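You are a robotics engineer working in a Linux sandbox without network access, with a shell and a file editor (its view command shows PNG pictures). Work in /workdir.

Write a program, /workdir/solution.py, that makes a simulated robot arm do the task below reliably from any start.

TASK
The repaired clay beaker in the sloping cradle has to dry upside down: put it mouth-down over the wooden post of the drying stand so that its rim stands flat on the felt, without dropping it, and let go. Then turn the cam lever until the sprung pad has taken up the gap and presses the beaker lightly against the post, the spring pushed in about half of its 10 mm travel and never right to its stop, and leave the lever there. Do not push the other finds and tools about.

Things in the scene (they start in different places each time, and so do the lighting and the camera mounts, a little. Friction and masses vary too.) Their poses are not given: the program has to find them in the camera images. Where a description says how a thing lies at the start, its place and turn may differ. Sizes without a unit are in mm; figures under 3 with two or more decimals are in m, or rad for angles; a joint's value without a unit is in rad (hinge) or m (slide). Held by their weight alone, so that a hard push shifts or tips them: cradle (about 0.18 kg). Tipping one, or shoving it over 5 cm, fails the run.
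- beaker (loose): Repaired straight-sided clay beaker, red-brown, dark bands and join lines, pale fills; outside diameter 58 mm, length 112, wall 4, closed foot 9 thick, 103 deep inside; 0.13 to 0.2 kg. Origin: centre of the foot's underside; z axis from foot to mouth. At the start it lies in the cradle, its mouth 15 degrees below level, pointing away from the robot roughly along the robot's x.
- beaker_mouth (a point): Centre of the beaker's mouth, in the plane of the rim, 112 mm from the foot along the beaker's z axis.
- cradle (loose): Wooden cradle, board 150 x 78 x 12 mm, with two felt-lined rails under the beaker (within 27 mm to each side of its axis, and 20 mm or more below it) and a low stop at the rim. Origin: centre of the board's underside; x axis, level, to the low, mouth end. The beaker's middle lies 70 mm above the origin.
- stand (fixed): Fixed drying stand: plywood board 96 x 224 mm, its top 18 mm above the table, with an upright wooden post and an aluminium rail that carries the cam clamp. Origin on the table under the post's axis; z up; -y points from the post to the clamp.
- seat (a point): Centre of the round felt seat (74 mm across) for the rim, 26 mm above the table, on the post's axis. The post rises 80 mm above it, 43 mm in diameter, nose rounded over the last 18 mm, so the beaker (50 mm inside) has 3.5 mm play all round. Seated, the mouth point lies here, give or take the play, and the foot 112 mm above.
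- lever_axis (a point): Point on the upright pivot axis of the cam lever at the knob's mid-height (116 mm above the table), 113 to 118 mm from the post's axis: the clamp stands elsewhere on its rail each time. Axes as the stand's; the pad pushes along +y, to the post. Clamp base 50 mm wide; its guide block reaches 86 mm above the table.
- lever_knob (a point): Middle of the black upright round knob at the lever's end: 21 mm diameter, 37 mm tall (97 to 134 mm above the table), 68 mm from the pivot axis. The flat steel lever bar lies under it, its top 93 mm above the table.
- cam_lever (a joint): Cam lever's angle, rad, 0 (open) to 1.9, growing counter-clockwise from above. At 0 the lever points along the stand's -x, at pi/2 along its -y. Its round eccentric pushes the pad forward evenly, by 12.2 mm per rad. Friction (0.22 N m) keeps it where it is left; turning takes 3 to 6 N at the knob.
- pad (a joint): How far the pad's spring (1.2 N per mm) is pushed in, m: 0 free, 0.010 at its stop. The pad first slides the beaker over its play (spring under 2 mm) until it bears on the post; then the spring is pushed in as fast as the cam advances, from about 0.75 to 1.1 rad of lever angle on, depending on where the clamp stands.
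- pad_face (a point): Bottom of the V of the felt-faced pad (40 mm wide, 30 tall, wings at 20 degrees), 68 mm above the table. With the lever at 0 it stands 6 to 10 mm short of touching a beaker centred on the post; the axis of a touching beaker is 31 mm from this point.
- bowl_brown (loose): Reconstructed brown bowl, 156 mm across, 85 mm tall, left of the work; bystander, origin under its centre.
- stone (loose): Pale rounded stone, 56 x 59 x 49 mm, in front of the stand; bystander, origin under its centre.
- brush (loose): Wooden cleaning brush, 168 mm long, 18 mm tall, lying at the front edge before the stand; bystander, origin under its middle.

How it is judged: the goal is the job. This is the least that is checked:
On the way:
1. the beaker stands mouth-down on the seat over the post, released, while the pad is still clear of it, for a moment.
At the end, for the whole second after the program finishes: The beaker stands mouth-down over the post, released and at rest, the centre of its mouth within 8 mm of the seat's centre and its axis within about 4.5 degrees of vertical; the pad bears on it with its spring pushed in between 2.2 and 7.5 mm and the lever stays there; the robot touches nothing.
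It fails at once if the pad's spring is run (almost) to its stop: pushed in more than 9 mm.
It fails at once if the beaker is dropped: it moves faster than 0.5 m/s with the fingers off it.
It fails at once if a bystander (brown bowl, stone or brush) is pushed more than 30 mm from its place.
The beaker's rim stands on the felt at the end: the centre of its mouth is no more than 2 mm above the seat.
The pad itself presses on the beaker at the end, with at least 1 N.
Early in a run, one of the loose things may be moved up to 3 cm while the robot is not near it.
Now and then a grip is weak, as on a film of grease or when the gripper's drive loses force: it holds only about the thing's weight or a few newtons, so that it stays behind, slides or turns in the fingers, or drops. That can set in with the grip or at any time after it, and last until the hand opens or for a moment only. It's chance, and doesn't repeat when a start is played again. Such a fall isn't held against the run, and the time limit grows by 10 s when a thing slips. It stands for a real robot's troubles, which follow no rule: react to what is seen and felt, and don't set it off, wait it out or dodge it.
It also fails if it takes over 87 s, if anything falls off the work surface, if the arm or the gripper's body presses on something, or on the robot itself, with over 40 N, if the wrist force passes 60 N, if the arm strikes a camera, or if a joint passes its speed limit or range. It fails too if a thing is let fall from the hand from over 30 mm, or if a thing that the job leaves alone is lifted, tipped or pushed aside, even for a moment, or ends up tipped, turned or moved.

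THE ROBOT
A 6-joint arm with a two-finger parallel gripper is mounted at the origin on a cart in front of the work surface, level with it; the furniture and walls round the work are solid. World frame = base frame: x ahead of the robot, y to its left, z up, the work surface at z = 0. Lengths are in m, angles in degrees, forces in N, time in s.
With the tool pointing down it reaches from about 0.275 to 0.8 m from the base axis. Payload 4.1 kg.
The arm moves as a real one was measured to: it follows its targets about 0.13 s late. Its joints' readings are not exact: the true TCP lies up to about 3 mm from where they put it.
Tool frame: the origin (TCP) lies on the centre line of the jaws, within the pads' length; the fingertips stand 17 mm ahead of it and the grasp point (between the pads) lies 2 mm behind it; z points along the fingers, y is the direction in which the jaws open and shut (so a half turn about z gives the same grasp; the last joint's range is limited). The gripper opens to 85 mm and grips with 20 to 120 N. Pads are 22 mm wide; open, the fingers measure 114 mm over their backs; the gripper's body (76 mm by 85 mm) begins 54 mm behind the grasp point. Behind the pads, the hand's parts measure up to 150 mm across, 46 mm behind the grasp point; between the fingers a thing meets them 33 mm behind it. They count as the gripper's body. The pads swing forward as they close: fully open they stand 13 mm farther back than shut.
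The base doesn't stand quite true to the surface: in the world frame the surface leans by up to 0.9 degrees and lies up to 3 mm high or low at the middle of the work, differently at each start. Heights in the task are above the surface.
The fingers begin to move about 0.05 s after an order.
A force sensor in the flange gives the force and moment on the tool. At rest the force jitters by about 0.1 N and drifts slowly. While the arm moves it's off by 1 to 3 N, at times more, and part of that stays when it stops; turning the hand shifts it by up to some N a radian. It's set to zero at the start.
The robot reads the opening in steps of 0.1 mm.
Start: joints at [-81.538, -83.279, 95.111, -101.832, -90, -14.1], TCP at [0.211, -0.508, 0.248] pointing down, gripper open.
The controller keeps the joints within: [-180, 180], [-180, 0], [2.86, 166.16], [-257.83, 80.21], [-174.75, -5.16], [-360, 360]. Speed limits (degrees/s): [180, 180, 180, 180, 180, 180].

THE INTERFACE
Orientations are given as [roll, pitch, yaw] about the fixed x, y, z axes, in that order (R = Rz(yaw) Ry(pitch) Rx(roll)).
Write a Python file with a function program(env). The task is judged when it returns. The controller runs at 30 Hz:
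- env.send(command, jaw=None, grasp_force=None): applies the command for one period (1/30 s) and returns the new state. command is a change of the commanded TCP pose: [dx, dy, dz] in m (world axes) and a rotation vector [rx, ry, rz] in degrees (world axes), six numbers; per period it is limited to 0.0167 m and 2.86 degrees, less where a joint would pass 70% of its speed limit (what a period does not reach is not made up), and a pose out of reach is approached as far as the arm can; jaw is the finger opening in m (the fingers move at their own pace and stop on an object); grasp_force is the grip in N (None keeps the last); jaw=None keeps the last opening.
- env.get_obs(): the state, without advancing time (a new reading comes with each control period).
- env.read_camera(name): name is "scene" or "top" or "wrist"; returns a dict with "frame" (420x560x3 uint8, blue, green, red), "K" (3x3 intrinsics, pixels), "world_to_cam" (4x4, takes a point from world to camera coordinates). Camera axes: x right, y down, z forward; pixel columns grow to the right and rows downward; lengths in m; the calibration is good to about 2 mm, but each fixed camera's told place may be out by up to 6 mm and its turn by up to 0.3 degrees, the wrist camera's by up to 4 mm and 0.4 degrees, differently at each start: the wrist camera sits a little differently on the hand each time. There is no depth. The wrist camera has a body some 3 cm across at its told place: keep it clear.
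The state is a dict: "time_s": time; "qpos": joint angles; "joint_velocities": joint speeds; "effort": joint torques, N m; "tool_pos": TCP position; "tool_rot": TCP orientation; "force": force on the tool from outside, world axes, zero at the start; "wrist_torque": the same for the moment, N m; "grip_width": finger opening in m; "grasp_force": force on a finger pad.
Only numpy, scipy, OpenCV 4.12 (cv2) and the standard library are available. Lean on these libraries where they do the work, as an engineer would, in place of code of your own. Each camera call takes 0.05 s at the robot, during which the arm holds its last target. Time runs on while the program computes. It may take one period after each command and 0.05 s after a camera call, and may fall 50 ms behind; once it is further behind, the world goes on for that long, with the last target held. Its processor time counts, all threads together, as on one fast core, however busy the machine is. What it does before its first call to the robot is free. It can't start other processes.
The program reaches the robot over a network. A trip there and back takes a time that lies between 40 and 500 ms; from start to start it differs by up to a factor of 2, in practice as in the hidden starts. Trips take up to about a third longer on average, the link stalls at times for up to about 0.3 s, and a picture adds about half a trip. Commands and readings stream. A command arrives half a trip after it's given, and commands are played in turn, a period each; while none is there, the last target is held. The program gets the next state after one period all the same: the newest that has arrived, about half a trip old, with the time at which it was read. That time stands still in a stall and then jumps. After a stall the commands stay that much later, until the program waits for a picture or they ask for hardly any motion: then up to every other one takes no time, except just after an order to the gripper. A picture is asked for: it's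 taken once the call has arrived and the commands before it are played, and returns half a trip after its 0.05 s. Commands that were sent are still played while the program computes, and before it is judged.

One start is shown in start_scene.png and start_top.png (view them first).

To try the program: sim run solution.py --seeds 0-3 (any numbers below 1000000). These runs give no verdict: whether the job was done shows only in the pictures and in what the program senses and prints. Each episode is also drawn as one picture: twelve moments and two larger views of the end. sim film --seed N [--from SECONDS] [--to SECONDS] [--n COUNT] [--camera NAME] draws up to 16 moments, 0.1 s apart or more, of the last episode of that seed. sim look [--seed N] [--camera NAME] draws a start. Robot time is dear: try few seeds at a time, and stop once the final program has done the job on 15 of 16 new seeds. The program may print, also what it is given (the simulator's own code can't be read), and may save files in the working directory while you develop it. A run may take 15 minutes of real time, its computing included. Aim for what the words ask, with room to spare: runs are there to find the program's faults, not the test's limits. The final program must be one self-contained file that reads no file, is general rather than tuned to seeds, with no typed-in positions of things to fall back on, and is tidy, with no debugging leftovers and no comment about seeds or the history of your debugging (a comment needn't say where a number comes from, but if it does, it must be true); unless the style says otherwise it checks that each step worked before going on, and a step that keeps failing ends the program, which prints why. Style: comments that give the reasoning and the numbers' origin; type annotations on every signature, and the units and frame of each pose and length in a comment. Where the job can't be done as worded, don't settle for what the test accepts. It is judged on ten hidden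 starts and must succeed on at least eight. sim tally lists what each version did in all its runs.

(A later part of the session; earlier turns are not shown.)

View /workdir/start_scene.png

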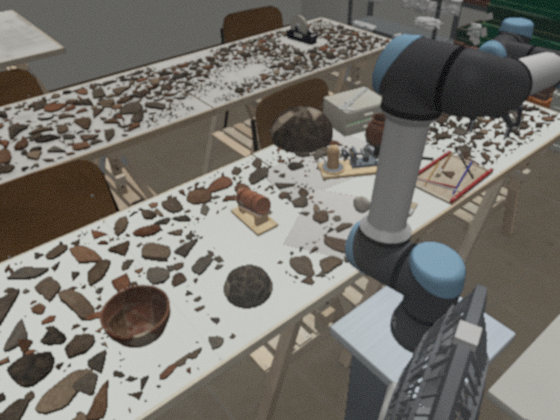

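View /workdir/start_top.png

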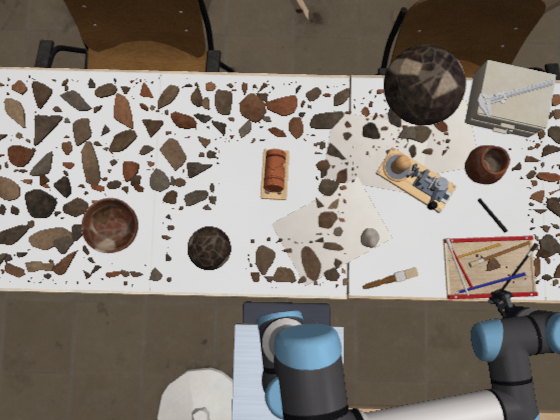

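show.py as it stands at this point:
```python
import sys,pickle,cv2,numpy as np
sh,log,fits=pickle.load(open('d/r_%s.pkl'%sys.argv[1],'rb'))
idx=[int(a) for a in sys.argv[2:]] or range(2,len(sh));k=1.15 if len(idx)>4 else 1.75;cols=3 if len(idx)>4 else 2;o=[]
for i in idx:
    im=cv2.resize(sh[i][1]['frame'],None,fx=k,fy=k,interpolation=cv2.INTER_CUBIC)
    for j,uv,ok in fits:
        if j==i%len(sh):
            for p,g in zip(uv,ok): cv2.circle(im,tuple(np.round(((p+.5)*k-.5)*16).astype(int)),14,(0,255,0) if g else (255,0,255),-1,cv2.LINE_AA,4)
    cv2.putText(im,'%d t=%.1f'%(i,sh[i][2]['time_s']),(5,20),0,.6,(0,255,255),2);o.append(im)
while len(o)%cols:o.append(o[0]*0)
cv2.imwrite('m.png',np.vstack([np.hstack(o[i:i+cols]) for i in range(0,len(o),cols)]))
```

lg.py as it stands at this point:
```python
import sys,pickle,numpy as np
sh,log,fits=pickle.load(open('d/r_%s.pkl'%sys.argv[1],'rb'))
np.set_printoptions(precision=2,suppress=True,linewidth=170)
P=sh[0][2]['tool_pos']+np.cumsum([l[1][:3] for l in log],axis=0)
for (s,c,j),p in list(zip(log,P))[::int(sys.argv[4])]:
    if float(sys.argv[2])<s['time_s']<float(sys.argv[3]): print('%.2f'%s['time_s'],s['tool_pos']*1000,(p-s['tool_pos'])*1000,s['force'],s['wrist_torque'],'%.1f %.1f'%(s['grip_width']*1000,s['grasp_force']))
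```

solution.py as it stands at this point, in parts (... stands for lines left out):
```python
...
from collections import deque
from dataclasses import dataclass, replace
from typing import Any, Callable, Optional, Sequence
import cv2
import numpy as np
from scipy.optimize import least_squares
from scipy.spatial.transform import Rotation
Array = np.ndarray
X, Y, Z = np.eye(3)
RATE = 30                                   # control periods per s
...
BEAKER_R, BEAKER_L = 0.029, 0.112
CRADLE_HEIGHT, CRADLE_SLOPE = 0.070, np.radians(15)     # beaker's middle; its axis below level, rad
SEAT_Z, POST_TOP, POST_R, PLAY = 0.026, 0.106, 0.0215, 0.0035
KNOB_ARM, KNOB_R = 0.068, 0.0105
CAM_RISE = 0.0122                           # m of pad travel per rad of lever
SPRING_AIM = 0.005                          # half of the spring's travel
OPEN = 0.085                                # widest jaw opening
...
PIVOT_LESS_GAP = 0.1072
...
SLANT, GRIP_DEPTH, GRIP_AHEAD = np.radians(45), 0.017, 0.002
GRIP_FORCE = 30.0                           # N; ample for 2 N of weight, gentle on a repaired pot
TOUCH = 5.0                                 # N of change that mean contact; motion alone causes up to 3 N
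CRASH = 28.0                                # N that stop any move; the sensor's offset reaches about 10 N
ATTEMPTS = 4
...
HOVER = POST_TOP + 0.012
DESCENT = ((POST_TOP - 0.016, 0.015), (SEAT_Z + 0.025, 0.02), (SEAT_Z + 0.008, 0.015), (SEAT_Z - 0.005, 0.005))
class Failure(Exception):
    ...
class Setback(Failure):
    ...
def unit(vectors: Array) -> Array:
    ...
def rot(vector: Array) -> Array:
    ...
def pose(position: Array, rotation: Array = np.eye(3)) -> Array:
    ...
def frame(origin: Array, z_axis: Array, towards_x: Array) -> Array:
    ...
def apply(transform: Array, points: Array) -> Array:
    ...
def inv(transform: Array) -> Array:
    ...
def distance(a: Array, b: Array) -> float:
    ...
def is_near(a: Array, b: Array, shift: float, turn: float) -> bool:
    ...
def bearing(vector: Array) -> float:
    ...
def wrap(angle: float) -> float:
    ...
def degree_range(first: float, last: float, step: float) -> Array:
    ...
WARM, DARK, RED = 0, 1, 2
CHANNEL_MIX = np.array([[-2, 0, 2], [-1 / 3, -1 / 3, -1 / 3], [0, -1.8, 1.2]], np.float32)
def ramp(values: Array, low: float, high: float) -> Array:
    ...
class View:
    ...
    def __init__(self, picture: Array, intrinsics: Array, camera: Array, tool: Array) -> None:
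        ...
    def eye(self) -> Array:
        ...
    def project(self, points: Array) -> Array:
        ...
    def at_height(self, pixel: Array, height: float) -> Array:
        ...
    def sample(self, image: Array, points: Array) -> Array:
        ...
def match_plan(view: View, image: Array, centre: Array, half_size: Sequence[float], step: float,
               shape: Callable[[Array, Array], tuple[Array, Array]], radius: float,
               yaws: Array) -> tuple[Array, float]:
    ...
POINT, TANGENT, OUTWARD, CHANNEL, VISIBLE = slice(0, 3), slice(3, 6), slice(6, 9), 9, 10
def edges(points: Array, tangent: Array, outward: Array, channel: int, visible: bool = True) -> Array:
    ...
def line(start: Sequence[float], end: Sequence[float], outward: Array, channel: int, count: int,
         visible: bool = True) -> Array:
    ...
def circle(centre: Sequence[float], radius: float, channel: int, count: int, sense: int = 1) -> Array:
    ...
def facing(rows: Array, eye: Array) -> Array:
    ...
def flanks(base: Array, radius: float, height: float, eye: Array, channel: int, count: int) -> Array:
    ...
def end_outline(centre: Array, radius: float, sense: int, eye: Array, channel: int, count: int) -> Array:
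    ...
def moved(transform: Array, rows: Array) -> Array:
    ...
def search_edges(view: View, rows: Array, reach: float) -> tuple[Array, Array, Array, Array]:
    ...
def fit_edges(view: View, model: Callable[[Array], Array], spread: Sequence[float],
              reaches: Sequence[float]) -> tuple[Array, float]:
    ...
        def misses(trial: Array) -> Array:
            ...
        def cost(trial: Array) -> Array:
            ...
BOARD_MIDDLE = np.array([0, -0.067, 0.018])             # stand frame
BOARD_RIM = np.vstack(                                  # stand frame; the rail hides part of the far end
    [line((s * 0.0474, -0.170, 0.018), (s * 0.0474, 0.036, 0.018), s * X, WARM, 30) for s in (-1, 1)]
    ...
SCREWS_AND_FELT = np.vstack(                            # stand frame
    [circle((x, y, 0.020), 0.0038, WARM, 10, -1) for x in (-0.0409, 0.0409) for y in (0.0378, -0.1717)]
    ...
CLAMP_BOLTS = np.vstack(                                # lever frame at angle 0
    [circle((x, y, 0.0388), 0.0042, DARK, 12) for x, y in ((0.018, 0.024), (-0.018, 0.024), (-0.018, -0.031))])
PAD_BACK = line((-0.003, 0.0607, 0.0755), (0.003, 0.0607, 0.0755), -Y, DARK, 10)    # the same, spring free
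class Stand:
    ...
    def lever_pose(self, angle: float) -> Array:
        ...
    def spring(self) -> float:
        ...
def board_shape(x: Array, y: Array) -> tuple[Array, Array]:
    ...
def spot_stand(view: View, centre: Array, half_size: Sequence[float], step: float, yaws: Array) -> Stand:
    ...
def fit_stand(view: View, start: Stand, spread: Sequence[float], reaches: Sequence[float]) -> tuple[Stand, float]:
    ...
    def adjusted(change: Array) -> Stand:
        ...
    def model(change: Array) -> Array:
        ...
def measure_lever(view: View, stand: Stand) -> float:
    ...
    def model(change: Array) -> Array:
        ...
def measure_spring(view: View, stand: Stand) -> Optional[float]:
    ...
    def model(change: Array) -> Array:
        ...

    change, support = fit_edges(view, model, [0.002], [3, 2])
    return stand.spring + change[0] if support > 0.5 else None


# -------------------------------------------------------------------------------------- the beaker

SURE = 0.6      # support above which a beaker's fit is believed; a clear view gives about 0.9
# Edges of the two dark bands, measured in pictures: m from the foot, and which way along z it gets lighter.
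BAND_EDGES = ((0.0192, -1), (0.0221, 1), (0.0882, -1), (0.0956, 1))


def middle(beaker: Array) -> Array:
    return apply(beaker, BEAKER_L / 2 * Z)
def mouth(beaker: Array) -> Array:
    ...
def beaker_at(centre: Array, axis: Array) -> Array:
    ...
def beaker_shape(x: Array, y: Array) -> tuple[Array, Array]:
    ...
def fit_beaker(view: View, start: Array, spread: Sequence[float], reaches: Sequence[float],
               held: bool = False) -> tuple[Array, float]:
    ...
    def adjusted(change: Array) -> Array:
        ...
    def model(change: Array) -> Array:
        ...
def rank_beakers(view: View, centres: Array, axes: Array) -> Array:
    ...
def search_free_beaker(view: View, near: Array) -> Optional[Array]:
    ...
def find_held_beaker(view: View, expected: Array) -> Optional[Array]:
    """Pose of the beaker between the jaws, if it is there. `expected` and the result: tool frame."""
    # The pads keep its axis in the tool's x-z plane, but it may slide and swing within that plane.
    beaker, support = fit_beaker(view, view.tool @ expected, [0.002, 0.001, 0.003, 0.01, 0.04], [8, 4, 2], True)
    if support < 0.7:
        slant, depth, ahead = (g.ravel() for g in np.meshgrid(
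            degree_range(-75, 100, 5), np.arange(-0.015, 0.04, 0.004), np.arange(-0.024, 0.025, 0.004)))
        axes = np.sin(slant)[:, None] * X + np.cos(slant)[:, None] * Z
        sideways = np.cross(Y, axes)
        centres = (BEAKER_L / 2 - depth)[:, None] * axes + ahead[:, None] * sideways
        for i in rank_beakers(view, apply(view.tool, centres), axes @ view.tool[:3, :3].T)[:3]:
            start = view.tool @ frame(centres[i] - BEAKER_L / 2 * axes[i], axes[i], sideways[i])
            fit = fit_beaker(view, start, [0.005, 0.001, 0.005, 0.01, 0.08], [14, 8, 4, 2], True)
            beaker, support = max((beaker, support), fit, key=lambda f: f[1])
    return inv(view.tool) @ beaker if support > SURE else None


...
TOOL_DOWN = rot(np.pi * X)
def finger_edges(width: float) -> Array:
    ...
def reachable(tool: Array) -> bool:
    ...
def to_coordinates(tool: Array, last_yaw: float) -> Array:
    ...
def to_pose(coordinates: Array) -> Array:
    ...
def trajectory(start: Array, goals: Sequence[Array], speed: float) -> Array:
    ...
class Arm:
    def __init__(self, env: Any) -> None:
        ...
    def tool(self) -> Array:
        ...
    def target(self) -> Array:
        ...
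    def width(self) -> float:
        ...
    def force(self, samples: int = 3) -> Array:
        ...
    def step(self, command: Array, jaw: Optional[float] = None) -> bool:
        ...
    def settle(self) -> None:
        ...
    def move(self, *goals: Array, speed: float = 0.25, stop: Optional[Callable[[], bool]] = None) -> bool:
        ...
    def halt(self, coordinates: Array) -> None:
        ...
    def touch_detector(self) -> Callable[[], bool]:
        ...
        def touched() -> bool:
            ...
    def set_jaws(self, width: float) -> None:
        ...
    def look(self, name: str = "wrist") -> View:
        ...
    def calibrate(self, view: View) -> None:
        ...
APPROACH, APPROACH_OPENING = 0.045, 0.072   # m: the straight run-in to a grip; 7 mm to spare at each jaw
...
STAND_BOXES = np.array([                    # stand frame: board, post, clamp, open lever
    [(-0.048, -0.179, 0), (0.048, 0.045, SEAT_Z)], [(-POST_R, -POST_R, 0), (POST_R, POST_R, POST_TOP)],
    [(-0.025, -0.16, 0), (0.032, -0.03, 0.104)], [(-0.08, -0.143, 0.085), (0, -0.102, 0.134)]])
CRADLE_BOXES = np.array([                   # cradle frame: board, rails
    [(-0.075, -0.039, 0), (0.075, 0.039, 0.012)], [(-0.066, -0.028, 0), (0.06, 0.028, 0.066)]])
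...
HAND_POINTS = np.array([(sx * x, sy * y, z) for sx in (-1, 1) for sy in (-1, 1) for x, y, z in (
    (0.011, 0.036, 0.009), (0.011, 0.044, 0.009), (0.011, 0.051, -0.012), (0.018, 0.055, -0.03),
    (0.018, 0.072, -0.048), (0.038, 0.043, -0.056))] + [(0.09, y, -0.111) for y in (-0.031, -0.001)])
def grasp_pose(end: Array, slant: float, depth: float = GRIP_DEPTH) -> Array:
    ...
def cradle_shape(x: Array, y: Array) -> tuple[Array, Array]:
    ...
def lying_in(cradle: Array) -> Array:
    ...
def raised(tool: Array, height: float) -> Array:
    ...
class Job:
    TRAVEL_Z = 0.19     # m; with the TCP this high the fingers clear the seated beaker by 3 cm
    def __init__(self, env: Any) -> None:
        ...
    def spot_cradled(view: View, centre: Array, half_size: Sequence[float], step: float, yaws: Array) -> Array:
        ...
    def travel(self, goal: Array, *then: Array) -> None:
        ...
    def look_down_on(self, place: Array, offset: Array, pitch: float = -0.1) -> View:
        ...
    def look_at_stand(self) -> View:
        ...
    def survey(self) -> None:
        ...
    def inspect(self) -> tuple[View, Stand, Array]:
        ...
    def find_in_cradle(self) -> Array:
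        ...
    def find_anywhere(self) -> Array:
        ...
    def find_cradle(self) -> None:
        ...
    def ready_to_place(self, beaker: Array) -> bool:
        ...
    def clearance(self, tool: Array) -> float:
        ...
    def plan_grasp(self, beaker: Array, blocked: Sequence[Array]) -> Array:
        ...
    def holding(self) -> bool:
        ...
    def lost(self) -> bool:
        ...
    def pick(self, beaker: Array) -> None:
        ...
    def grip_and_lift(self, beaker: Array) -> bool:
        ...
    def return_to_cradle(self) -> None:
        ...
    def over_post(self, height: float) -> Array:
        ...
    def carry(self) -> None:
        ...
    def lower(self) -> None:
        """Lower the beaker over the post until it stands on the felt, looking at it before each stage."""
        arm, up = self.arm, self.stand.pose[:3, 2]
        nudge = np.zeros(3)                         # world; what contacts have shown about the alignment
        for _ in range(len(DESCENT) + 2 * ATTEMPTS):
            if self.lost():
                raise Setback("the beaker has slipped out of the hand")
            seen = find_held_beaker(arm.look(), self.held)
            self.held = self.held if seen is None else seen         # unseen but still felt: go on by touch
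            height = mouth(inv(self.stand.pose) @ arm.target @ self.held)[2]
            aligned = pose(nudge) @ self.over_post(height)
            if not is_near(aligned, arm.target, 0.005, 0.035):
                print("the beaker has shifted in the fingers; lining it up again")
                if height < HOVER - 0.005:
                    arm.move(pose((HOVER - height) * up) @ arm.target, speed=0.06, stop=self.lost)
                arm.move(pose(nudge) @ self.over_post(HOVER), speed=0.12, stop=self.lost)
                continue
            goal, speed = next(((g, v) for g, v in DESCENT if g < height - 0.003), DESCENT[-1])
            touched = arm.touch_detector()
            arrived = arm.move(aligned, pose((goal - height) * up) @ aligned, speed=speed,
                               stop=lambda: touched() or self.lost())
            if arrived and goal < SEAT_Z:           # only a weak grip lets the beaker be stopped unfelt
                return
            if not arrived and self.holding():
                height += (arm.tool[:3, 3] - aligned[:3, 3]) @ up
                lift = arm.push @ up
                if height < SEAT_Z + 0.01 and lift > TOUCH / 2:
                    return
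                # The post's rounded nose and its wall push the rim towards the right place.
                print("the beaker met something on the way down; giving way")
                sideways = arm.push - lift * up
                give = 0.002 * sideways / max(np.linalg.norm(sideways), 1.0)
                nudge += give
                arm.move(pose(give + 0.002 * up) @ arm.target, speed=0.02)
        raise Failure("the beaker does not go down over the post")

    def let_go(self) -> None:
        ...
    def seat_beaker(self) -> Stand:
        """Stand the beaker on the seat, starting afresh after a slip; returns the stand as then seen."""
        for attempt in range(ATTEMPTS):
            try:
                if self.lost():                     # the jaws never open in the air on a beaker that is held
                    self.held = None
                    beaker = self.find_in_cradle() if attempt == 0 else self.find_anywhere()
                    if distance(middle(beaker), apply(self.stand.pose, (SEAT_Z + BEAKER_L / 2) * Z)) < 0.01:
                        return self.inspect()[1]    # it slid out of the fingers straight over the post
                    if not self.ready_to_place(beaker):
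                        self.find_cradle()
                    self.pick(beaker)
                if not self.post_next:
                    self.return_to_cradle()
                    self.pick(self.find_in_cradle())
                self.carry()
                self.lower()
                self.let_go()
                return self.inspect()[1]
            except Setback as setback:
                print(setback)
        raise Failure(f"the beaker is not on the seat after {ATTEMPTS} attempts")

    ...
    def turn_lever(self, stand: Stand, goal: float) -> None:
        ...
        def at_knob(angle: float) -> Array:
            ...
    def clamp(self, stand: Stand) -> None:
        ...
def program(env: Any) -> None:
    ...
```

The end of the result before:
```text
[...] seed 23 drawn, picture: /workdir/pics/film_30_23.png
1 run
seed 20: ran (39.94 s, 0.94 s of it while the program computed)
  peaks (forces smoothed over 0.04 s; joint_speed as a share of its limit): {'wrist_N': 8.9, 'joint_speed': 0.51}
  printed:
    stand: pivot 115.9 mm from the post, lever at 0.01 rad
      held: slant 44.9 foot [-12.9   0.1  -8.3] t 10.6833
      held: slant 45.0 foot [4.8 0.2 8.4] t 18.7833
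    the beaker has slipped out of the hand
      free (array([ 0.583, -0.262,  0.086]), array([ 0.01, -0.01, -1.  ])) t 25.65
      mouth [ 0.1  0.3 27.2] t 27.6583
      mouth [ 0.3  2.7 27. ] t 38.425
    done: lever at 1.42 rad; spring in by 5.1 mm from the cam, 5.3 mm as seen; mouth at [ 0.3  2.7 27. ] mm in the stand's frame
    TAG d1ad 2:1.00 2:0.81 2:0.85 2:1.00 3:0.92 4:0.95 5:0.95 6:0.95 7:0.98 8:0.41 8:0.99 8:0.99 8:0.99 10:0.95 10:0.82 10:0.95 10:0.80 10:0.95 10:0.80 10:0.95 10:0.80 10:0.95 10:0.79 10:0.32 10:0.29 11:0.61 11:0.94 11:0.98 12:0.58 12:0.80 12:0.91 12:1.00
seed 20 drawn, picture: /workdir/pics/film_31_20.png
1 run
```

```bash
cd /workdir; python3 show.py b880 5 6 7 8 9 10; python3 lg.py b880 11 24 8
```

View /workdir/m.png

```text
11.03 [556.88 149.14 103.86] [ 0.1  -0.01  0.37] [-2.81  3.98 -2.09] [-0.05  1.07  0.11] 57.7 32.6
11.42 [556.8  149.13 104.09] [0.17 0.   4.33] [-3.4   4.2  -2.38] [-0.04  1.09  0.12] 57.7 32.6
11.68 [556.77 148.98 122.26] [ 1.05 -4.2  32.32] [-2.12  4.22 -3.18] [-0.02  1.17  0.11] 57.7 32.6
11.95 [561.23 129.1  167.67] [  6.13 -33.22  11.27] [-4.32  4.53 -1.44] [0.08 0.98 0.19] 58.8 5.1
12.22 [573.09  69.43 182.79] [  6.87 -38.09   6.98] [-5.87  2.63 -0.27] [-0.12  0.62  0.14] 58.9 2.6
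12.47 [585.22   6.92 193.51] [  7.33 -40.14   7.09] [-5.72  4.21  0.94] [-0.09  0.23  0.14] 58.9 1.4
12.74 [597.76 -57.65 204.59] [  7.39 -40.11   6.84] [-5.34  3.74  0.49] [ 0.04 -0.11  0.16] 58.9 0.0
13.01 [ 606.58 -103.84  212.2 ] [ 11.16 -58.48  10.06] [-5.57  3.24  0.91] [ 0.06 -0.32  0.18] 58.8 0.0
13.28 [ 614.08 -142.85  219.17] [ 16.25 -84.02  13.92] [-6.56  1.25  1.25] [ 0.24 -0.42  0.15] 58.6 0.0
13.55 [ 626.58 -206.97  229.7 ] [ 15.19 -78.47   7.74] [-4.66  2.02  1.12] [ 0.4  -0.63  0.17] 58.6 0.0
13.82 [ 638.71 -269.45  238.15] [  5.56 -28.85 -17.57] [-5.75  3.07  0.26] [ 0.54 -0.76  0.21] 58.5 0.0
14.07 [ 643.91 -296.73  224.4 ] [ 0.36 -1.58 -4.32] [-6.82  3.7  -0.93] [ 0.75 -0.85  0.19] 58.3 0.0
14.75 [ 644.28 -298.29  220.07] [-0.   -0.01  0.01] [-7.71  3.3  -0.37] [ 0.73 -0.81  0.18] 58.0 0.0
15.02 [ 644.27 -298.3   220.07] [-0.   -0.   -0.12] [-7.51  3.19 -0.18] [ 0.73 -0.81  0.17] 57.9 0.0
15.28 [ 644.29 -298.31  219.22] [-0.01 -0.01 -1.88] [-7.3   3.45 -0.08] [ 0.74 -0.8   0.15] 57.9 0.0
15.54 [ 644.28 -298.33  215.81] [-0.   -0.02 -2.48] [-7.26  3.63  0.48] [ 0.74 -0.79  0.17] 57.7 0.0
15.81 [ 644.29 -298.36  211.83] [ 0.   -0.02 -2.49] [-7.96  3.19 -0.39] [ 0.74 -0.81  0.19] 57.6 0.0
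16.07 [ 644.3  -298.38  207.82] [-0.   -0.03 -2.48] [-7.03  2.78 -0.18] [ 0.75 -0.81  0.16] 57.4 0.0
16.34 [ 644.3  -298.42  203.83] [ 0.   -0.02 -2.49] [-7.21  2.55 -0.35] [ 0.74 -0.8   0.18] 57.3 0.0
16.61 [ 644.31 -298.44  199.82] [ 0.   -0.03 -2.48] [-7.73  2.71 -0.26] [ 0.73 -0.81  0.18] 57.1 0.0
16.88 [ 644.31 -298.47  195.76] [ 0.   -0.02 -2.29] [-7.19  2.63 -0.62] [ 0.76 -0.8   0.16] 57.0 0.0
17.15 [ 644.31 -298.5   192.62] [ 0.01 -0.01 -0.53] [-7.91  2.64  1.34] [ 0.78 -0.79  0.18] 56.8 0.0
17.68 [ 644.32 -298.49  192.08] [0.06 0.01 0.38] [-7.22  2.68  0.18] [ 0.75 -0.8   0.17] 56.8 0.0
17.94 [ 644.73 -298.04  193.7 ] [0.89 0.11 6.51] [-5.92  2.77  0.04] [ 0.75 -0.81  0.17] 56.7 0.0
18.21 [ 645.92 -297.52  203.76] [1.58 0.42 8.24] [-6.28  1.91 -0.39] [ 0.44 -0.52  0.17] 56.5 0.0
18.48 [ 647.95 -296.7   215.92] [1.44 0.45 7.89] [-8.82  2.07  0.02] [ 0.14 -0.18  0.17] 56.4 0.0
18.74 [ 649.89 -295.85  227.29] [1.17 0.34 7.  ] [-7.7   2.34  0.75] [-0.19  0.17  0.13] 56.2 0.0
19.01 [ 650.98 -295.74  235.27] [0.4  0.37 0.99] [-6.99  3.12 -0.42] [-0.42  0.41  0.09] 56.1 0.0
19.28 [ 651.35 -295.41  236.25] [0.03 0.04 0.02] [-6.18  2.8   0.16] [-0.39  0.43  0.11] 55.9 0.0
19.79 [ 651.38 -295.37  236.26] [ 0.   -0.   -0.05] [-6.5   2.43 -0.38] [-0.39  0.43  0.12] 55.8 0.0
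20.06 [ 651.39 -295.38  235.67] [-0.01 -0.01 -1.66] [-7.57  2.45 -0.09] [-0.39  0.42  0.11] 55.6 0.0
20.32 [ 651.39 -295.39  232.5 ] [ 0.   -0.03 -2.48] [-7.26  2.27 -0.63] [-0.41  0.41  0.12] 55.6 0.0
20.59 [ 651.39 -295.42  228.51] [ 0.   -0.03 -2.49] [-7.49  3.32  0.99] [-0.38  0.44  0.12] 55.5 0.0
20.85 [ 651.4  -295.46  224.64] [ 0.01 -0.02 -2.62] [-6.96  3.14  0.88] [-0.38  0.44  0.12] 55.4 0.0
21.12 [ 651.41 -295.48  220.51] [ 0.   -0.03 -2.48] [-6.76  2.58  1.03] [-0.38  0.44  0.11] 55.2 0.0
21.38 [ 651.41 -295.51  216.64] [ 0.   -0.02 -2.61] [-7.04  2.87  0.72] [-0.37  0.43  0.1 ] 55.1 0.0
21.66 [ 651.42 -295.54  212.52] [ 0.   -0.02 -2.44] [-6.23  2.12  0.54] [-0.39  0.43  0.09] 54.9 0.0
21.93 [ 651.37 -295.52  210.17] [ 0.05 -0.03  1.35] [-6.55  2.77  0.25] [-0.39  0.43  0.09] 48.0 0.0
22.15 [ 651.42 -295.55  211.49] [-0.8  -0.38  0.1 ] [-7.17  3.08  0.26] [-0.39  0.42  0.11] 48.0 0.0
22.46 [ 646.71 -297.82  211.82] [-29.15 -14.06   2.54] [-5.76  3.23 -0.47] [-0.34  0.31  0.07] 84.8 0.0
22.72 [ 605.93 -317.71  215.3 ] [-47.99 -22.91   4.03] [-5.84  4.69 -0.26] [-0.27  0.41  0.11] 85.0 0.0
22.99 [ 544.77 -347.25  220.54] [-46.7  -22.24   3.79] [-5.5   4.12  1.76] [-0.12  0.41  0.12] 85.0 0.0
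23.26 [ 484.9  -376.1   225.49] [-46.7  -22.26   3.84] [-3.82  1.83  1.87] [0.01 0.36 0.12] 85.0 0.0
23.52 [ 425.06 -404.97  230.47] [-46.74 -22.26   3.86] [-2.76  2.79  1.36] [0.08 0.26 0.11] 85.0 0.0
23.79 [ 365.21 -433.85  235.45] [-46.75 -22.25   3.88] [-0.86  1.47 -1.4 ] [0.1  0.18 0.1 ] 85.0 0.0
```

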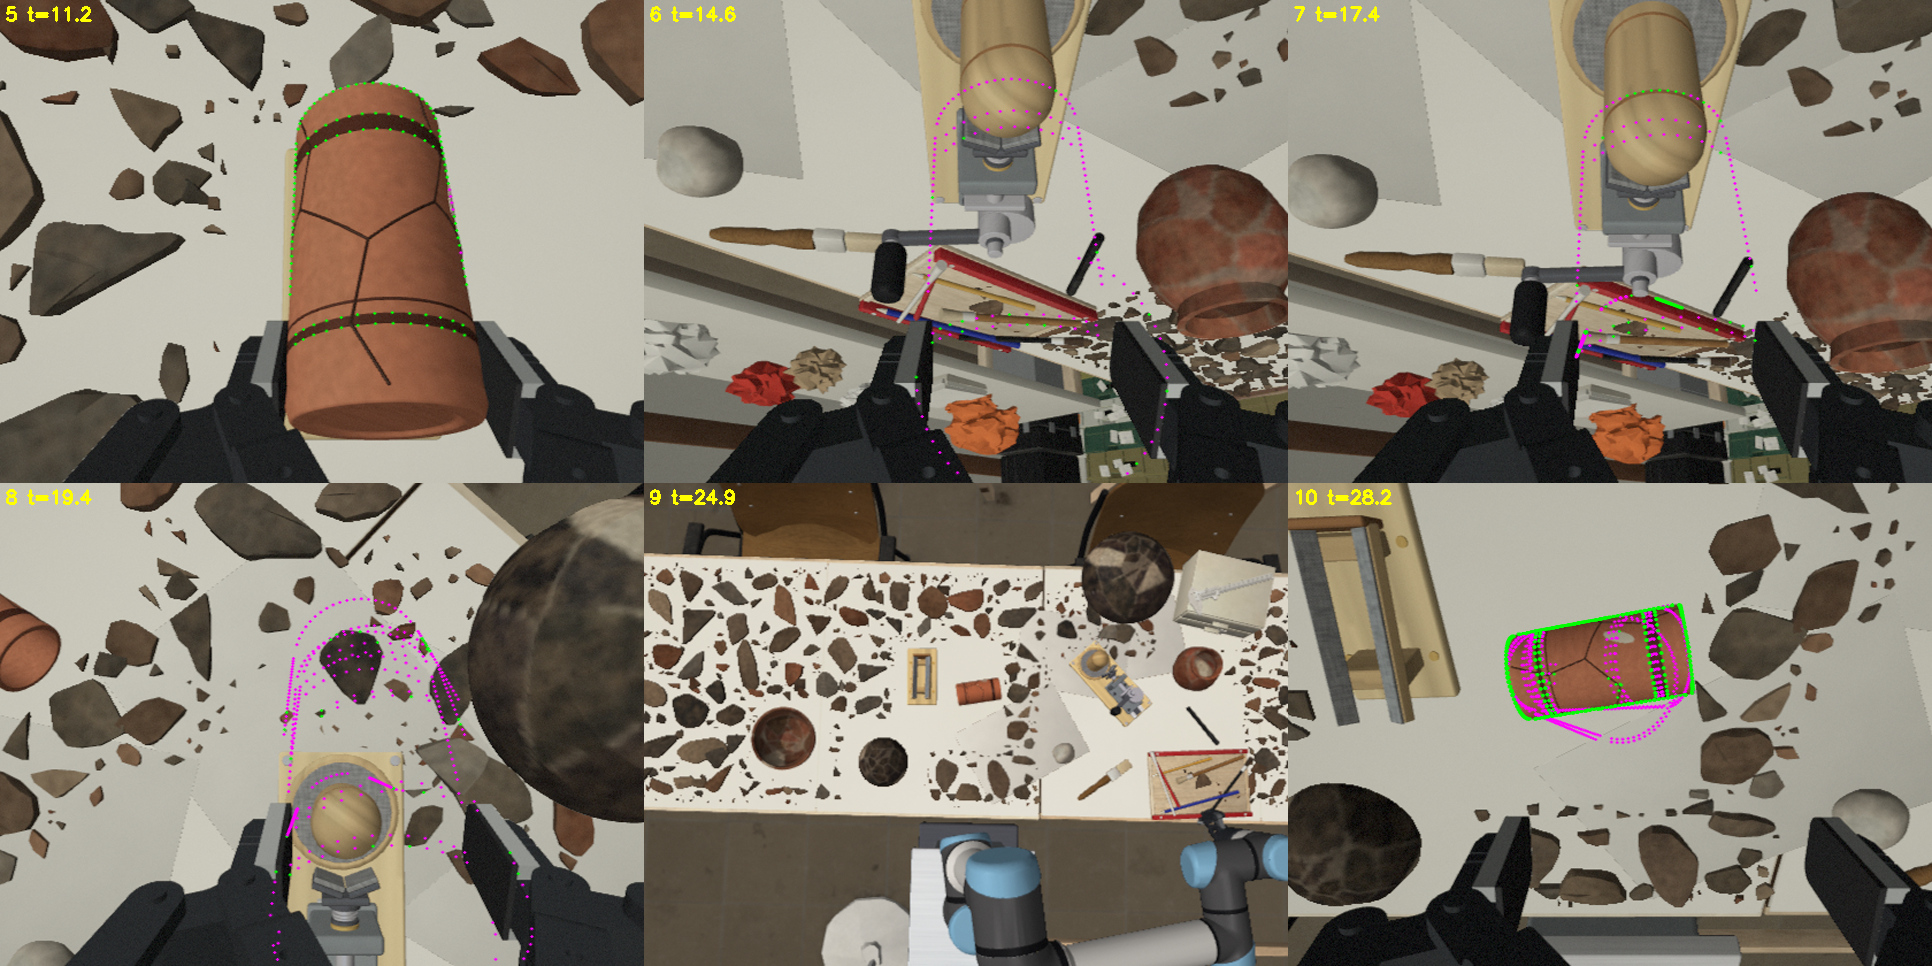

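```bash
cd /workdir; python3 - <<'E'
s=open('solution.py').read()
def rep(a,b):
    global s
    assert s.count(a)==1,a
    s=s.replace(a,b)
rep('''            if self.lost():
                raise Setback("the beaker has slipped out of the hand")
            seen = find_held_beaker(arm.look(), self.held)
''','''            seen = find_held_beaker(arm.look(), self.held) if self.holding() else None
            if seen is None and (self.lost() or arm.state["grasp_force"] < 0.5):
                self.held = None
                raise Setback("the beaker has slipped out of the hand")
''')
rep("    if support < 0.7:\n        slant","    if support < SURE_HELD:\n        slant")
rep("    return inv(view.tool) @ beaker if support > SURE else None","    return inv(view.tool) @ beaker if support >= SURE_HELD else None")
rep("SURE = 0.6      # support above which a beaker's fit is believed; a clear view gives about 0.9","# Support above which a beaker's fit is believed; a clear view gives about 0.9. Less of a held beaker\n# is fitted, and against a cluttered background, so more is asked there.\nSURE, SURE_HELD = 0.6, 0.7")
open('solution.py','w').write(s)
E
sed -n '/^# ----.* the job/,$p' solution.py; awk 'length>120' solution.py; python3 -m pyflakes solution.py 2>&1 | head
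```

```text
# ----------------------------------------------------------------------------------------- the job

APPROACH, APPROACH_OPENING = 0.045, 0.072   # m: the straight run-in to a grip; 7 mm to spare at each jaw

# What may be in the way of a grip, as lowest and highest corners of boxes (m), drawn generously.
STAND_BOXES = np.array([                    # stand frame: board, post, clamp, open lever
    [(-0.048, -0.179, 0), (0.048, 0.045, SEAT_Z)], [(-POST_R, -POST_R, 0), (POST_R, POST_R, POST_TOP)],
    [(-0.025, -0.16, 0), (0.032, -0.03, 0.104)], [(-0.08, -0.143, 0.085), (0, -0.102, 0.134)]])
CRADLE_BOXES = np.array([                   # cradle frame: board, rails
    [(-0.075, -0.039, 0), (0.075, 0.039, 0.012)], [(-0.066, -0.028, 0), (0.06, 0.028, 0.066)]])
# The hand's corners in the tool frame (m): fingertips, backs of the fingers, knuckles, body, camera.
HAND_POINTS = np.array([(sx * x, sy * y, z) for sx in (-1, 1) for sy in (-1, 1) for x, y, z in (
    (0.011, 0.036, 0.009), (0.011, 0.044, 0.009), (0.011, 0.051, -0.012), (0.018, 0.055, -0.03),
    (0.018, 0.072, -0.048), (0.038, 0.043, -0.056))] + [(0.09, y, -0.111) for y in (-0.031, -0.001)])


def grasp_pose(end: Array, slant: float, depth: float = GRIP_DEPTH) -> Array:
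    """Tool pose that grips `depth` (m) from an end of the beaker, `slant` (rad) off its axis.

    `end` is the pose of that end, z into the beaker, x towards the side from which the hand comes.
    """
    return end @ pose(depth * Z, rot(-slant * Y)) @ pose(-GRIP_AHEAD * Z)


def cradle_shape(x: Array, y: Array) -> tuple[Array, Array]:
    """Where the empty cradle's board shows wood, about its middle; the rails are left out of account."""
    rails = (abs(x) < 0.07) & (abs(y) < 0.031)
    return (abs(x) < 0.075) & (abs(y) < 0.039) & ~rails, (abs(x) < 0.085) & (abs(y) < 0.049) & ~rails


def lying_in(cradle: Array) -> Array:
    """Pose of a beaker in a cradle, from a pose at the beaker's middle with x level towards the low end."""
    return beaker_at(cradle[:3, 3], cradle[:3, :3] @ rot(CRADLE_SLOPE * Y) @ X)


def raised(tool: Array, height: float) -> Array:
    """The same pose, lifted if need be to z = height."""
    return pose(max(0.0, height - tool[2, 3]) * Z) @ tool


class Job:
    TRAVEL_Z = 0.19     # m; with the TCP this high the fingers clear the seated beaker by 3 cm

    def __init__(self, env: Any) -> None:
        self.arm = Arm(env)
        self.home = self.arm.target                 # here the arm hides none of the work from the top camera
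        self.held: Optional[Array] = None           # the gripped beaker's pose in the tool frame
        self.post_next = False                      # whether that grip can take it to the post
        self.first_top = self.arm.look("top")
        # The top picture is searched over the part of the table that the arm can reach in front.
        area, half_size = 0.5 * X, (0.25, 0.55)
        self.stand = spot_stand(self.first_top, area + BOARD_MIDDLE[2] * Z, half_size, 0.004, degree_range(0, 355, 5))
        self.cradled = self.spot_cradled(self.first_top, area + CRADLE_HEIGHT * Z, half_size, 0.004,
                                         degree_range(-75, 75, 5))

    @staticmethod
    def spot_cradled(view: View, centre: Array, half_size: Sequence[float], step: float, yaws: Array) -> Array:
        """Rough pose of the beaker in its cradle; the yaws (rad) are those its mouth may point to."""
        found, score = match_plan(view, view.clay, centre, half_size, step, beaker_shape, 0.084, yaws)
        if score < 0.35:        # the beaker scores about 0.7
            raise Setback("the beaker is not to be seen in its cradle")
        return lying_in(found)

    def travel(self, goal: Array, *then: Array) -> None:
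        """Take the empty hand up, across and down to a pose, and on through any further ones."""
        self.arm.move(raised(self.arm.target, self.TRAVEL_Z), raised(goal, self.TRAVEL_Z), goal, *then)

    def look_down_on(self, place: Array, offset: Array, pitch: float = -0.1) -> View:
        """Wrist picture with the camera at `offset` and the hand pitched, both in the frame `place`.

        At the usual pitch what lies straight below shows in the picture's upper half, above the fingers.
        """
        rotation = rot(pitch * Y) @ TOOL_DOWN
        self.arm.step(self.arm.command, OPEN)
        self.travel(place @ pose(offset - rotation @ self.arm.mount[:3, 3], rotation))
        return self.arm.look()

    def look_at_stand(self) -> View:
        """From 0.33 m above the guide block the whole stand shows, with the spring and the knob."""
        return self.look_down_on(self.stand.pose, np.array([0, -0.075, 0.33]))

    def survey(self) -> None:
        """Measure the stand's pose, lean included, the clamp's place on its rail and the lever."""
        view = self.look_at_stand()
        self.arm.calibrate(view)
        stand = spot_stand(view, apply(self.stand.pose, BOARD_MIDDLE), (0.03, 0.03), 0.002,
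                           bearing(self.stand.pose[:3, 0]) + degree_range(-8, 8, 2))
        stand, _ = fit_stand(view, stand, [0.005, 0.005, 0.004, 0.008, 0.008, 0.03, 0.001], [10, 5])
        self.stand, support = fit_stand(view, stand, [0.002, 0.002, 0.003, 0.005, 0.005, 0.01, 0.003], [5, 3, 2])
        if support < 0.6 or not 0.112 < self.stand.pivot < 0.119:
            raise Setback("the stand does not fit its picture")
        self.stand = replace(self.stand, lever=measure_lever(view, self.stand))
        print(f"stand: pivot {self.stand.pivot * 1000:.1f} mm from the post, lever at {self.stand.lever:.2f} rad")

    def inspect(self) -> tuple[View, Stand, Array]:
        """Check that the beaker is seated; returns the view, the stand and the mouth (stand frame)."""
        view = self.look_at_stand()
        stand, _ = fit_stand(view, self.stand, [0.001, 0.001, 0.001, 0.002, 0.002, 0.003, 1e-6], [4, 2])
        seated = stand.pose @ beaker_at((SEAT_Z + BEAKER_L / 2) * Z, -Z)
        beaker, support = fit_beaker(view, seated, [0.003, 0.003, 0.003, 0.02, 0.02], [10, 4, 2])
        beaker = inv(stand.pose) @ beaker
        if support < SURE or distance(mouth(beaker), SEAT_Z * Z) > 0.007 or distance(beaker[:3, 2], -Z) > 0.07:
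            raise Setback("the beaker is not standing on the seat")
        return view, replace(stand, lever=measure_lever(view, stand)), mouth(beaker)

    # -- finding and picking up the beaker

    def find_in_cradle(self) -> Array:
        """Measure the beaker from the line of approach; it may have been moved since the top picture."""
        tool = grasp_pose(self.cradled, SLANT)
        self.travel(tool @ pose(-0.07 * Z + 0.02 * X))
        view = self.arm.look()
        rough = self.spot_cradled(view, middle(self.cradled), (0.05, 0.05), 0.002,
                                  bearing(self.cradled[:3, 2]) + degree_range(-30, 30, 3))
        beaker, support = fit_beaker(view, rough, [0.002, 0.005, 0.005, 0.05, 0.01], [14, 8, 4, 2])
        if support < SURE:
            raise Setback("the beaker does not fit its picture")
        self.cradled = beaker
        return beaker

    def find_anywhere(self) -> Array:
        """Find a beaker that was lost: it is the largest patch of clay that was not there at the start."""
        self.arm.step(self.arm.command, OPEN)
        self.travel(self.home)
        top = self.arm.look("top")
        old = cv2.dilate((self.first_top.clay > 0.3).astype(np.uint8), np.ones((3, 3), np.uint8))
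        cv2.circle(old, top.project(middle(self.cradled)).astype(int).tolist(), 40, 0, -1)     # some 11 cm
        new = cv2.morphologyEx((top.clay > 0.5) * (1 - old), cv2.MORPH_CLOSE, np.ones((5, 5), np.uint8))
        _, _, stats, centroids = cv2.connectedComponentsWithStats(new)
        areas = stats[1:, cv2.CC_STAT_AREA]
        if not areas.size or areas.max() < 120:     # even end-on the beaker covers 300 pixels
            raise Setback("the beaker is nowhere to be seen")
        near = top.at_height(centroids[1 + np.argmax(areas)], 0.05)
        # Seen 30 degrees off the vertical, both bands show even on a standing beaker.
        view = self.look_down_on(pose(near * [1, 1, 0], rot(bearing(near) * Z)), np.array([0.14, 0, 0.31]), 0.3)
        beaker = search_free_beaker(view, near)
        if beaker is None:
            raise Setback("the beaker's pose cannot be made out")
        return beaker

    def find_cradle(self) -> None:
        """Measure the empty cradle afresh, as the falling beaker may have shifted it."""
        yaw, centre = bearing(self.cradled[:3, 2]), middle(self.cradled)
        view = self.look_down_on(pose(centre, rot(yaw * Z)), 0.25 * Z)
        drop = (CRADLE_HEIGHT - 0.012) * Z          # from the beaker's middle to the top of the board
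        board, score = match_plan(view, view.wood, centre - drop, (0.05, 0.05), 0.002, cradle_shape, 0.1,
                                  yaw + degree_range(-30, 30, 2))
        if score < 0.3:
            raise Failure("the cradle cannot be made out, so there is nowhere to lay the beaker")
        self.cradled = lying_in(pose(drop) @ board)

    def ready_to_place(self, beaker: Array) -> bool:
        """Whether a grip on the foot can take the beaker to the post: it is cradled, or stands mouth-down."""
        in_cradle = distance(middle(beaker), middle(self.cradled)) < 0.06 and middle(beaker)[2] > 0.055
        return beaker[2, 2] < -0.8 or (in_cradle and beaker[:3, 2] @ self.cradled[:3, 2] > 0.9)

    def clearance(self, tool: Array) -> float:
        """Least distance (m) of the hand from stand and cradle, at a pose and on its approach to it."""
        hand = np.vstack([apply(tool, HAND_POINTS - back * Z) for back in np.linspace(0, APPROACH, 4)])
        cradle = pose(middle(self.cradled) - CRADLE_HEIGHT * Z, rot(bearing(self.cradled[:3, 2]) * Z))
        gaps = []
        for owner, boxes in ((self.stand.pose, STAND_BOXES), (cradle, CRADLE_BOXES)):
            local = apply(inv(owner), hand)[:, None]
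            gaps.append(np.maximum(boxes[:, 0] - local, local - boxes[:, 1]).max(axis=2).min())
        return float(min(*gaps, hand[:, 2].min() - self.stand.pose[2, 3]))

    def plan_grasp(self, beaker: Array, blocked: Sequence[Array]) -> Array:
        """A tool pose that grips the beaker as it is found, other than those that proved blocked."""
        if abs(beaker[2, 2]) > 0.8:                 # standing: take its top, the hand leaning away from the stand
            top, inwards, slant = ((beaker[:3, 3], beaker[:3, 2], np.radians(25)) if beaker[2, 2] < 0 else
                                   (mouth(beaker), -beaker[:3, 2], np.radians(50)))
            options = [grasp_pose(frame(top, inwards, rot(a * Z) @ self.stand.pose[:3, 1]), slant)
                       for a in np.radians([0, 45, 90, -45])]
        elif self.ready_to_place(beaker):
            options = [grasp_pose(beaker, slant) for slant in SLANT + np.radians([0, 7, 15])]
        else:                                       # lying among other things: from above, wherever there is room
            options = [grasp_pose(beaker @ pose(0 * Z, rot(roll * Z)), np.pi / 2, depth)
                       for roll in np.radians([0, 15, -15, 30, -30])
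                       for depth in (0.05, 0.07, 0.03, 0.085, 0.012, 0.1)]
        options = [tool for tool in options if reachable(tool) and reachable(tool @ pose(-APPROACH * Z))
                   and not any(is_near(tool, other, 0.01, 0.1) for other in blocked)]
        if not options:
            raise Failure("the hand cannot get at the beaker")
        return max(options, key=lambda tool: min(self.clearance(tool), 0.004))      # the first with 4 mm to spare

    def holding(self) -> bool:
        return self.held is not None and abs(self.arm.width - 2 * BEAKER_R) < 0.004

    def lost(self) -> bool:
        return not self.holding()

    def pick(self, beaker: Array) -> None:
        """Grip the beaker, roughly at the given pose, and lift it a little."""
        arm, blocked = self.arm, []
        for _ in range(ATTEMPTS):
            grasp = self.plan_grasp(beaker, blocked)
            before = grasp @ pose(-APPROACH * Z)
            arm.step(arm.command, APPROACH_OPENING)
            if is_near(arm.target, before, 0.1, 0.3):
                arm.move(before, speed=0.12)
            else:
                self.travel(raised(before, 0.14))
                if not arm.move(before, speed=0.04, stop=arm.touch_detector()):
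                    blocked.append(grasp)
                    continue
            view = arm.look()
            seen, support = fit_beaker(view, beaker, [0.004, 0.004, 0.004, 0.04, 0.04], [12, 6, 3, 2])
            if support < SURE or not is_near(seen, beaker, 0.008, 0.15):    # it has moved: line up again
                beaker = search_free_beaker(view, middle(beaker))
                if beaker is None:
                    raise Setback("the beaker is no longer where it was seen")
                continue
            grasp = seen @ inv(beaker) @ grasp
            arm.move(grasp, speed=0.018, stop=arm.touch_detector())
            # The pads reach 10 mm past the axis, so a hand that is stopped a little short still grips.
            if not is_near(arm.tool, grasp, 0.006, 0.05):
                print("the hand met something beside the beaker; trying another grip")
                blocked.append(grasp)
            elif self.grip_and_lift(seen):
                self.post_next = self.ready_to_place(beaker)
                return
            else:
                print("the beaker did not follow the hand; gripping it again")
                arm.set_jaws(APPROACH_OPENING)
            arm.move(before, speed=0.12)
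        raise Failure("the beaker cannot be gripped")

    def grip_and_lift(self, beaker: Array) -> bool:
        """Close on the beaker and lift by 2 cm. If it stays behind or turns, it is set back."""
        arm, grasp = self.arm, self.arm.target
        foot, axis = (inv(grasp) @ beaker)[:3, 3], (inv(grasp) @ beaker)[:3, 2]     # tool frame
        self.held = expected = frame(foot, axis, np.cross(Y, axis))                 # its y along the jaws' travel
        arm.set_jaws(0.048)
        if self.holding():
            touched = arm.touch_detector()
            arm.move(pose(0.02 * Z) @ grasp, speed=0.08)
            held = find_held_beaker(arm.look(), expected)
            if self.holding() and held is not None and distance(mouth(held), mouth(expected)) < 0.008:
                self.held = held
                return True
            if self.holding():
                arm.move(grasp, speed=0.02, stop=touched)
        self.held = None
        return False

    def return_to_cradle(self) -> None:
        """Lay the held beaker in the cradle, 3 mm short of the stop, so that its foot can be gripped."""
        arm = self.arm
        laid = self.cradled @ pose(-0.003 * Z)
        tool = min((laid @ pose(0 * Z, rot(spin * Z)) @ inv(self.held) for spin in (0, np.pi)),
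                   key=lambda candidate: candidate[2, 2])           # of the two ways round, the hand on top
        if not reachable(tool):
            raise Failure("the cradle is out of reach with this grip")
        if arm.move(raised(arm.target, 0.21), raised(tool, 0.21), pose(0.008 * Z) @ tool, stop=self.lost):
            arm.move(pose(-0.006 * Z) @ tool, speed=0.005, stop=arm.touch_detector())
        self.let_go()

    # -- placing

    def over_post(self, height: float) -> Array:
        """Tool pose that holds the beaker upright on the post's axis, its mouth `height` above the table.

        The hand leans away from the clamp, which keeps it clear of the knob, or further round towards
        the robot if the arm does not reach that.
        """
        for side in np.radians([0, 30, 60, 90]):
            tools = [self.stand.pose @ frame((h + BEAKER_L) * Z, -Z, rot(side * Z) @ Y) @ inv(self.held)
                     for h in (height, SEAT_Z, HOVER + 0.025)]
            if all(map(reachable, tools)):
                return tools[0]
        raise Failure("the post is out of reach")

    def carry(self) -> None:
        """Turn the beaker mouth-down on the way to the post; stops as soon as the jaws close on nothing."""
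        arm, hover = self.arm, self.over_post(HOVER)
        # Near the stand, rise first so far that the beaker clears the post however it hangs.
        near_stand = distance(arm.target[:2, 3], apply(self.stand.pose, BOARD_MIDDLE)[:2]) < 0.22
        risen = raised(arm.target, hover[2, 3] + 0.025 if near_stand else 0.17)
        arm.move(risen, pose(0.025 * Z) @ hover, hover, stop=self.lost)

    def lower(self) -> None:
        """Lower the beaker over the post until it stands on the felt, looking at it before each stage."""
        arm, up = self.arm, self.stand.pose[:3, 2]
        nudge = np.zeros(3)                         # world; what contacts have shown about the alignment
        for _ in range(len(DESCENT) + 2 * ATTEMPTS):
            seen = find_held_beaker(arm.look(), self.held) if self.holding() else None
            if seen is None and (self.lost() or arm.state["grasp_force"] < 0.5):
                self.held = None
                raise Setback("the beaker has slipped out of the hand")
            self.held = self.held if seen is None else seen         # unseen but still felt: go on by touch
            height = mouth(inv(self.stand.pose) @ arm.target @ self.held)[2]
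            aligned = pose(nudge) @ self.over_post(height)
            if not is_near(aligned, arm.target, 0.005, 0.035):
                print("the beaker has shifted in the fingers; lining it up again")
                if height < HOVER - 0.005:
                    arm.move(pose((HOVER - height) * up) @ arm.target, speed=0.06, stop=self.lost)
                arm.move(pose(nudge) @ self.over_post(HOVER), speed=0.12, stop=self.lost)
                continue
            goal, speed = next(((g, v) for g, v in DESCENT if g < height - 0.003), DESCENT[-1])
            touched = arm.touch_detector()
            arrived = arm.move(aligned, pose((goal - height) * up) @ aligned, speed=speed,
                               stop=lambda: touched() or self.lost())
            if arrived and goal < SEAT_Z:           # only a weak grip lets the beaker be stopped unfelt
                return
            if not arrived and self.holding():
                height += (arm.tool[:3, 3] - aligned[:3, 3]) @ up
                lift = arm.push @ up
                if height < SEAT_Z + 0.01 and lift > TOUCH / 2:
                    return
                # The post's rounded nose and its wall push the rim towards the right place.
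                print("the beaker met something on the way down; giving way")
                sideways = arm.push - lift * up
                give = 0.002 * sideways / max(np.linalg.norm(sideways), 1.0)
                nudge += give
                arm.move(pose(give + 0.002 * up) @ arm.target, speed=0.02)
        raise Failure("the beaker does not go down over the post")

    def let_go(self) -> None:
        self.held = None
        self.arm.set_jaws(OPEN)
        self.arm.move(self.arm.target @ pose(-0.05 * Z), speed=0.15)

    def seat_beaker(self) -> Stand:
        """Stand the beaker on the seat, starting afresh after a slip; returns the stand as then seen."""
        for attempt in range(ATTEMPTS):
            try:
                if self.lost():                     # the jaws never open in the air on a beaker that is held
                    self.held = None
                    beaker = self.find_in_cradle() if attempt == 0 else self.find_anywhere()
                    if distance(middle(beaker), apply(self.stand.pose, (SEAT_Z + BEAKER_L / 2) * Z)) < 0.01:
                        return self.inspect()[1]    # it slid out of the fingers straight over the post
                    if not self.ready_to_place(beaker):
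                        self.find_cradle()
                    self.pick(beaker)
                if not self.post_next:
                    self.return_to_cradle()
                    self.pick(self.find_in_cradle())
                self.carry()
                self.lower()
                self.let_go()
                return self.inspect()[1]
            except Setback as setback:
                print(setback)
        raise Failure(f"the beaker is not on the seat after {ATTEMPTS} attempts")

    # -- clamping

    def turn_lever(self, stand: Stand, goal: float) -> None:
        """Lead the knob to an angle (rad). The jaws only cage it, so that nothing binds along the bar."""
        arm, cage = self.arm, 0.025
        slack = np.sign(goal - stand.lever) * (cage / 2 - KNOB_R) / KNOB_ARM

        def at_knob(angle: float) -> Array:
            # With the TCP 120 mm up the fingertips stay 10 mm above the bar.
            return stand.lever_pose(angle) @ pose(-KNOB_ARM * X + 0.120 * Z, TOOL_DOWN)

        arm.step(arm.command, 0.05)
        self.travel(raised(at_knob(stand.lever), 0.165))
        if not arm.move(at_knob(stand.lever), speed=0.04, stop=arm.touch_detector()):
            raise Setback("the fingers met something beside the knob")
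        arm.set_jaws(cage)
        arm.move(*map(at_knob, np.linspace(stand.lever, goal + slack, 16)[1:]), speed=0.035)
        arm.move(at_knob(goal), speed=0.035)
        arm.set_jaws(0.05)
        arm.move(raised(arm.target, 0.165), speed=0.12)

    def clamp(self, stand: Stand) -> None:
        """Turn the lever until the spring is within 0.8 mm of its aim, and confirm that in a picture."""
        for _ in range(ATTEMPTS):
            try:
                self.turn_lever(stand, stand.lever + (SPRING_AIM - stand.spring) / CAM_RISE)
            except Setback as setback:
                print(setback)
            view, stand, rim = self.inspect()
            if abs(stand.spring - SPRING_AIM) < 0.0008:
                seen = measure_spring(view, stand)
                if seen is None or abs(seen - SPRING_AIM) > 0.002:
                    raise Failure("the lever is set, but the picture does not confirm the spring's length")
                print(f"done: lever at {stand.lever:.2f} rad; spring in by {stand.spring * 1000:.1f} mm from the "
                      f"cam, {seen * 1000:.1f} mm as seen; mouth at {np.round(rim * 1000, 1)} mm in the stand's frame")
                return
        raise Failure("the lever does not go to its angle")


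def program(env: Any) -> None:
    try:
        job = Job(env)
        try:
            job.survey()
        except Setback as setback:                  # the second view is centred on what the first one found
            print(setback)
            job.survey()
        job.clamp(job.seat_beaker())
    except Failure as failure:
        print(f"stopped: {failure}")
```

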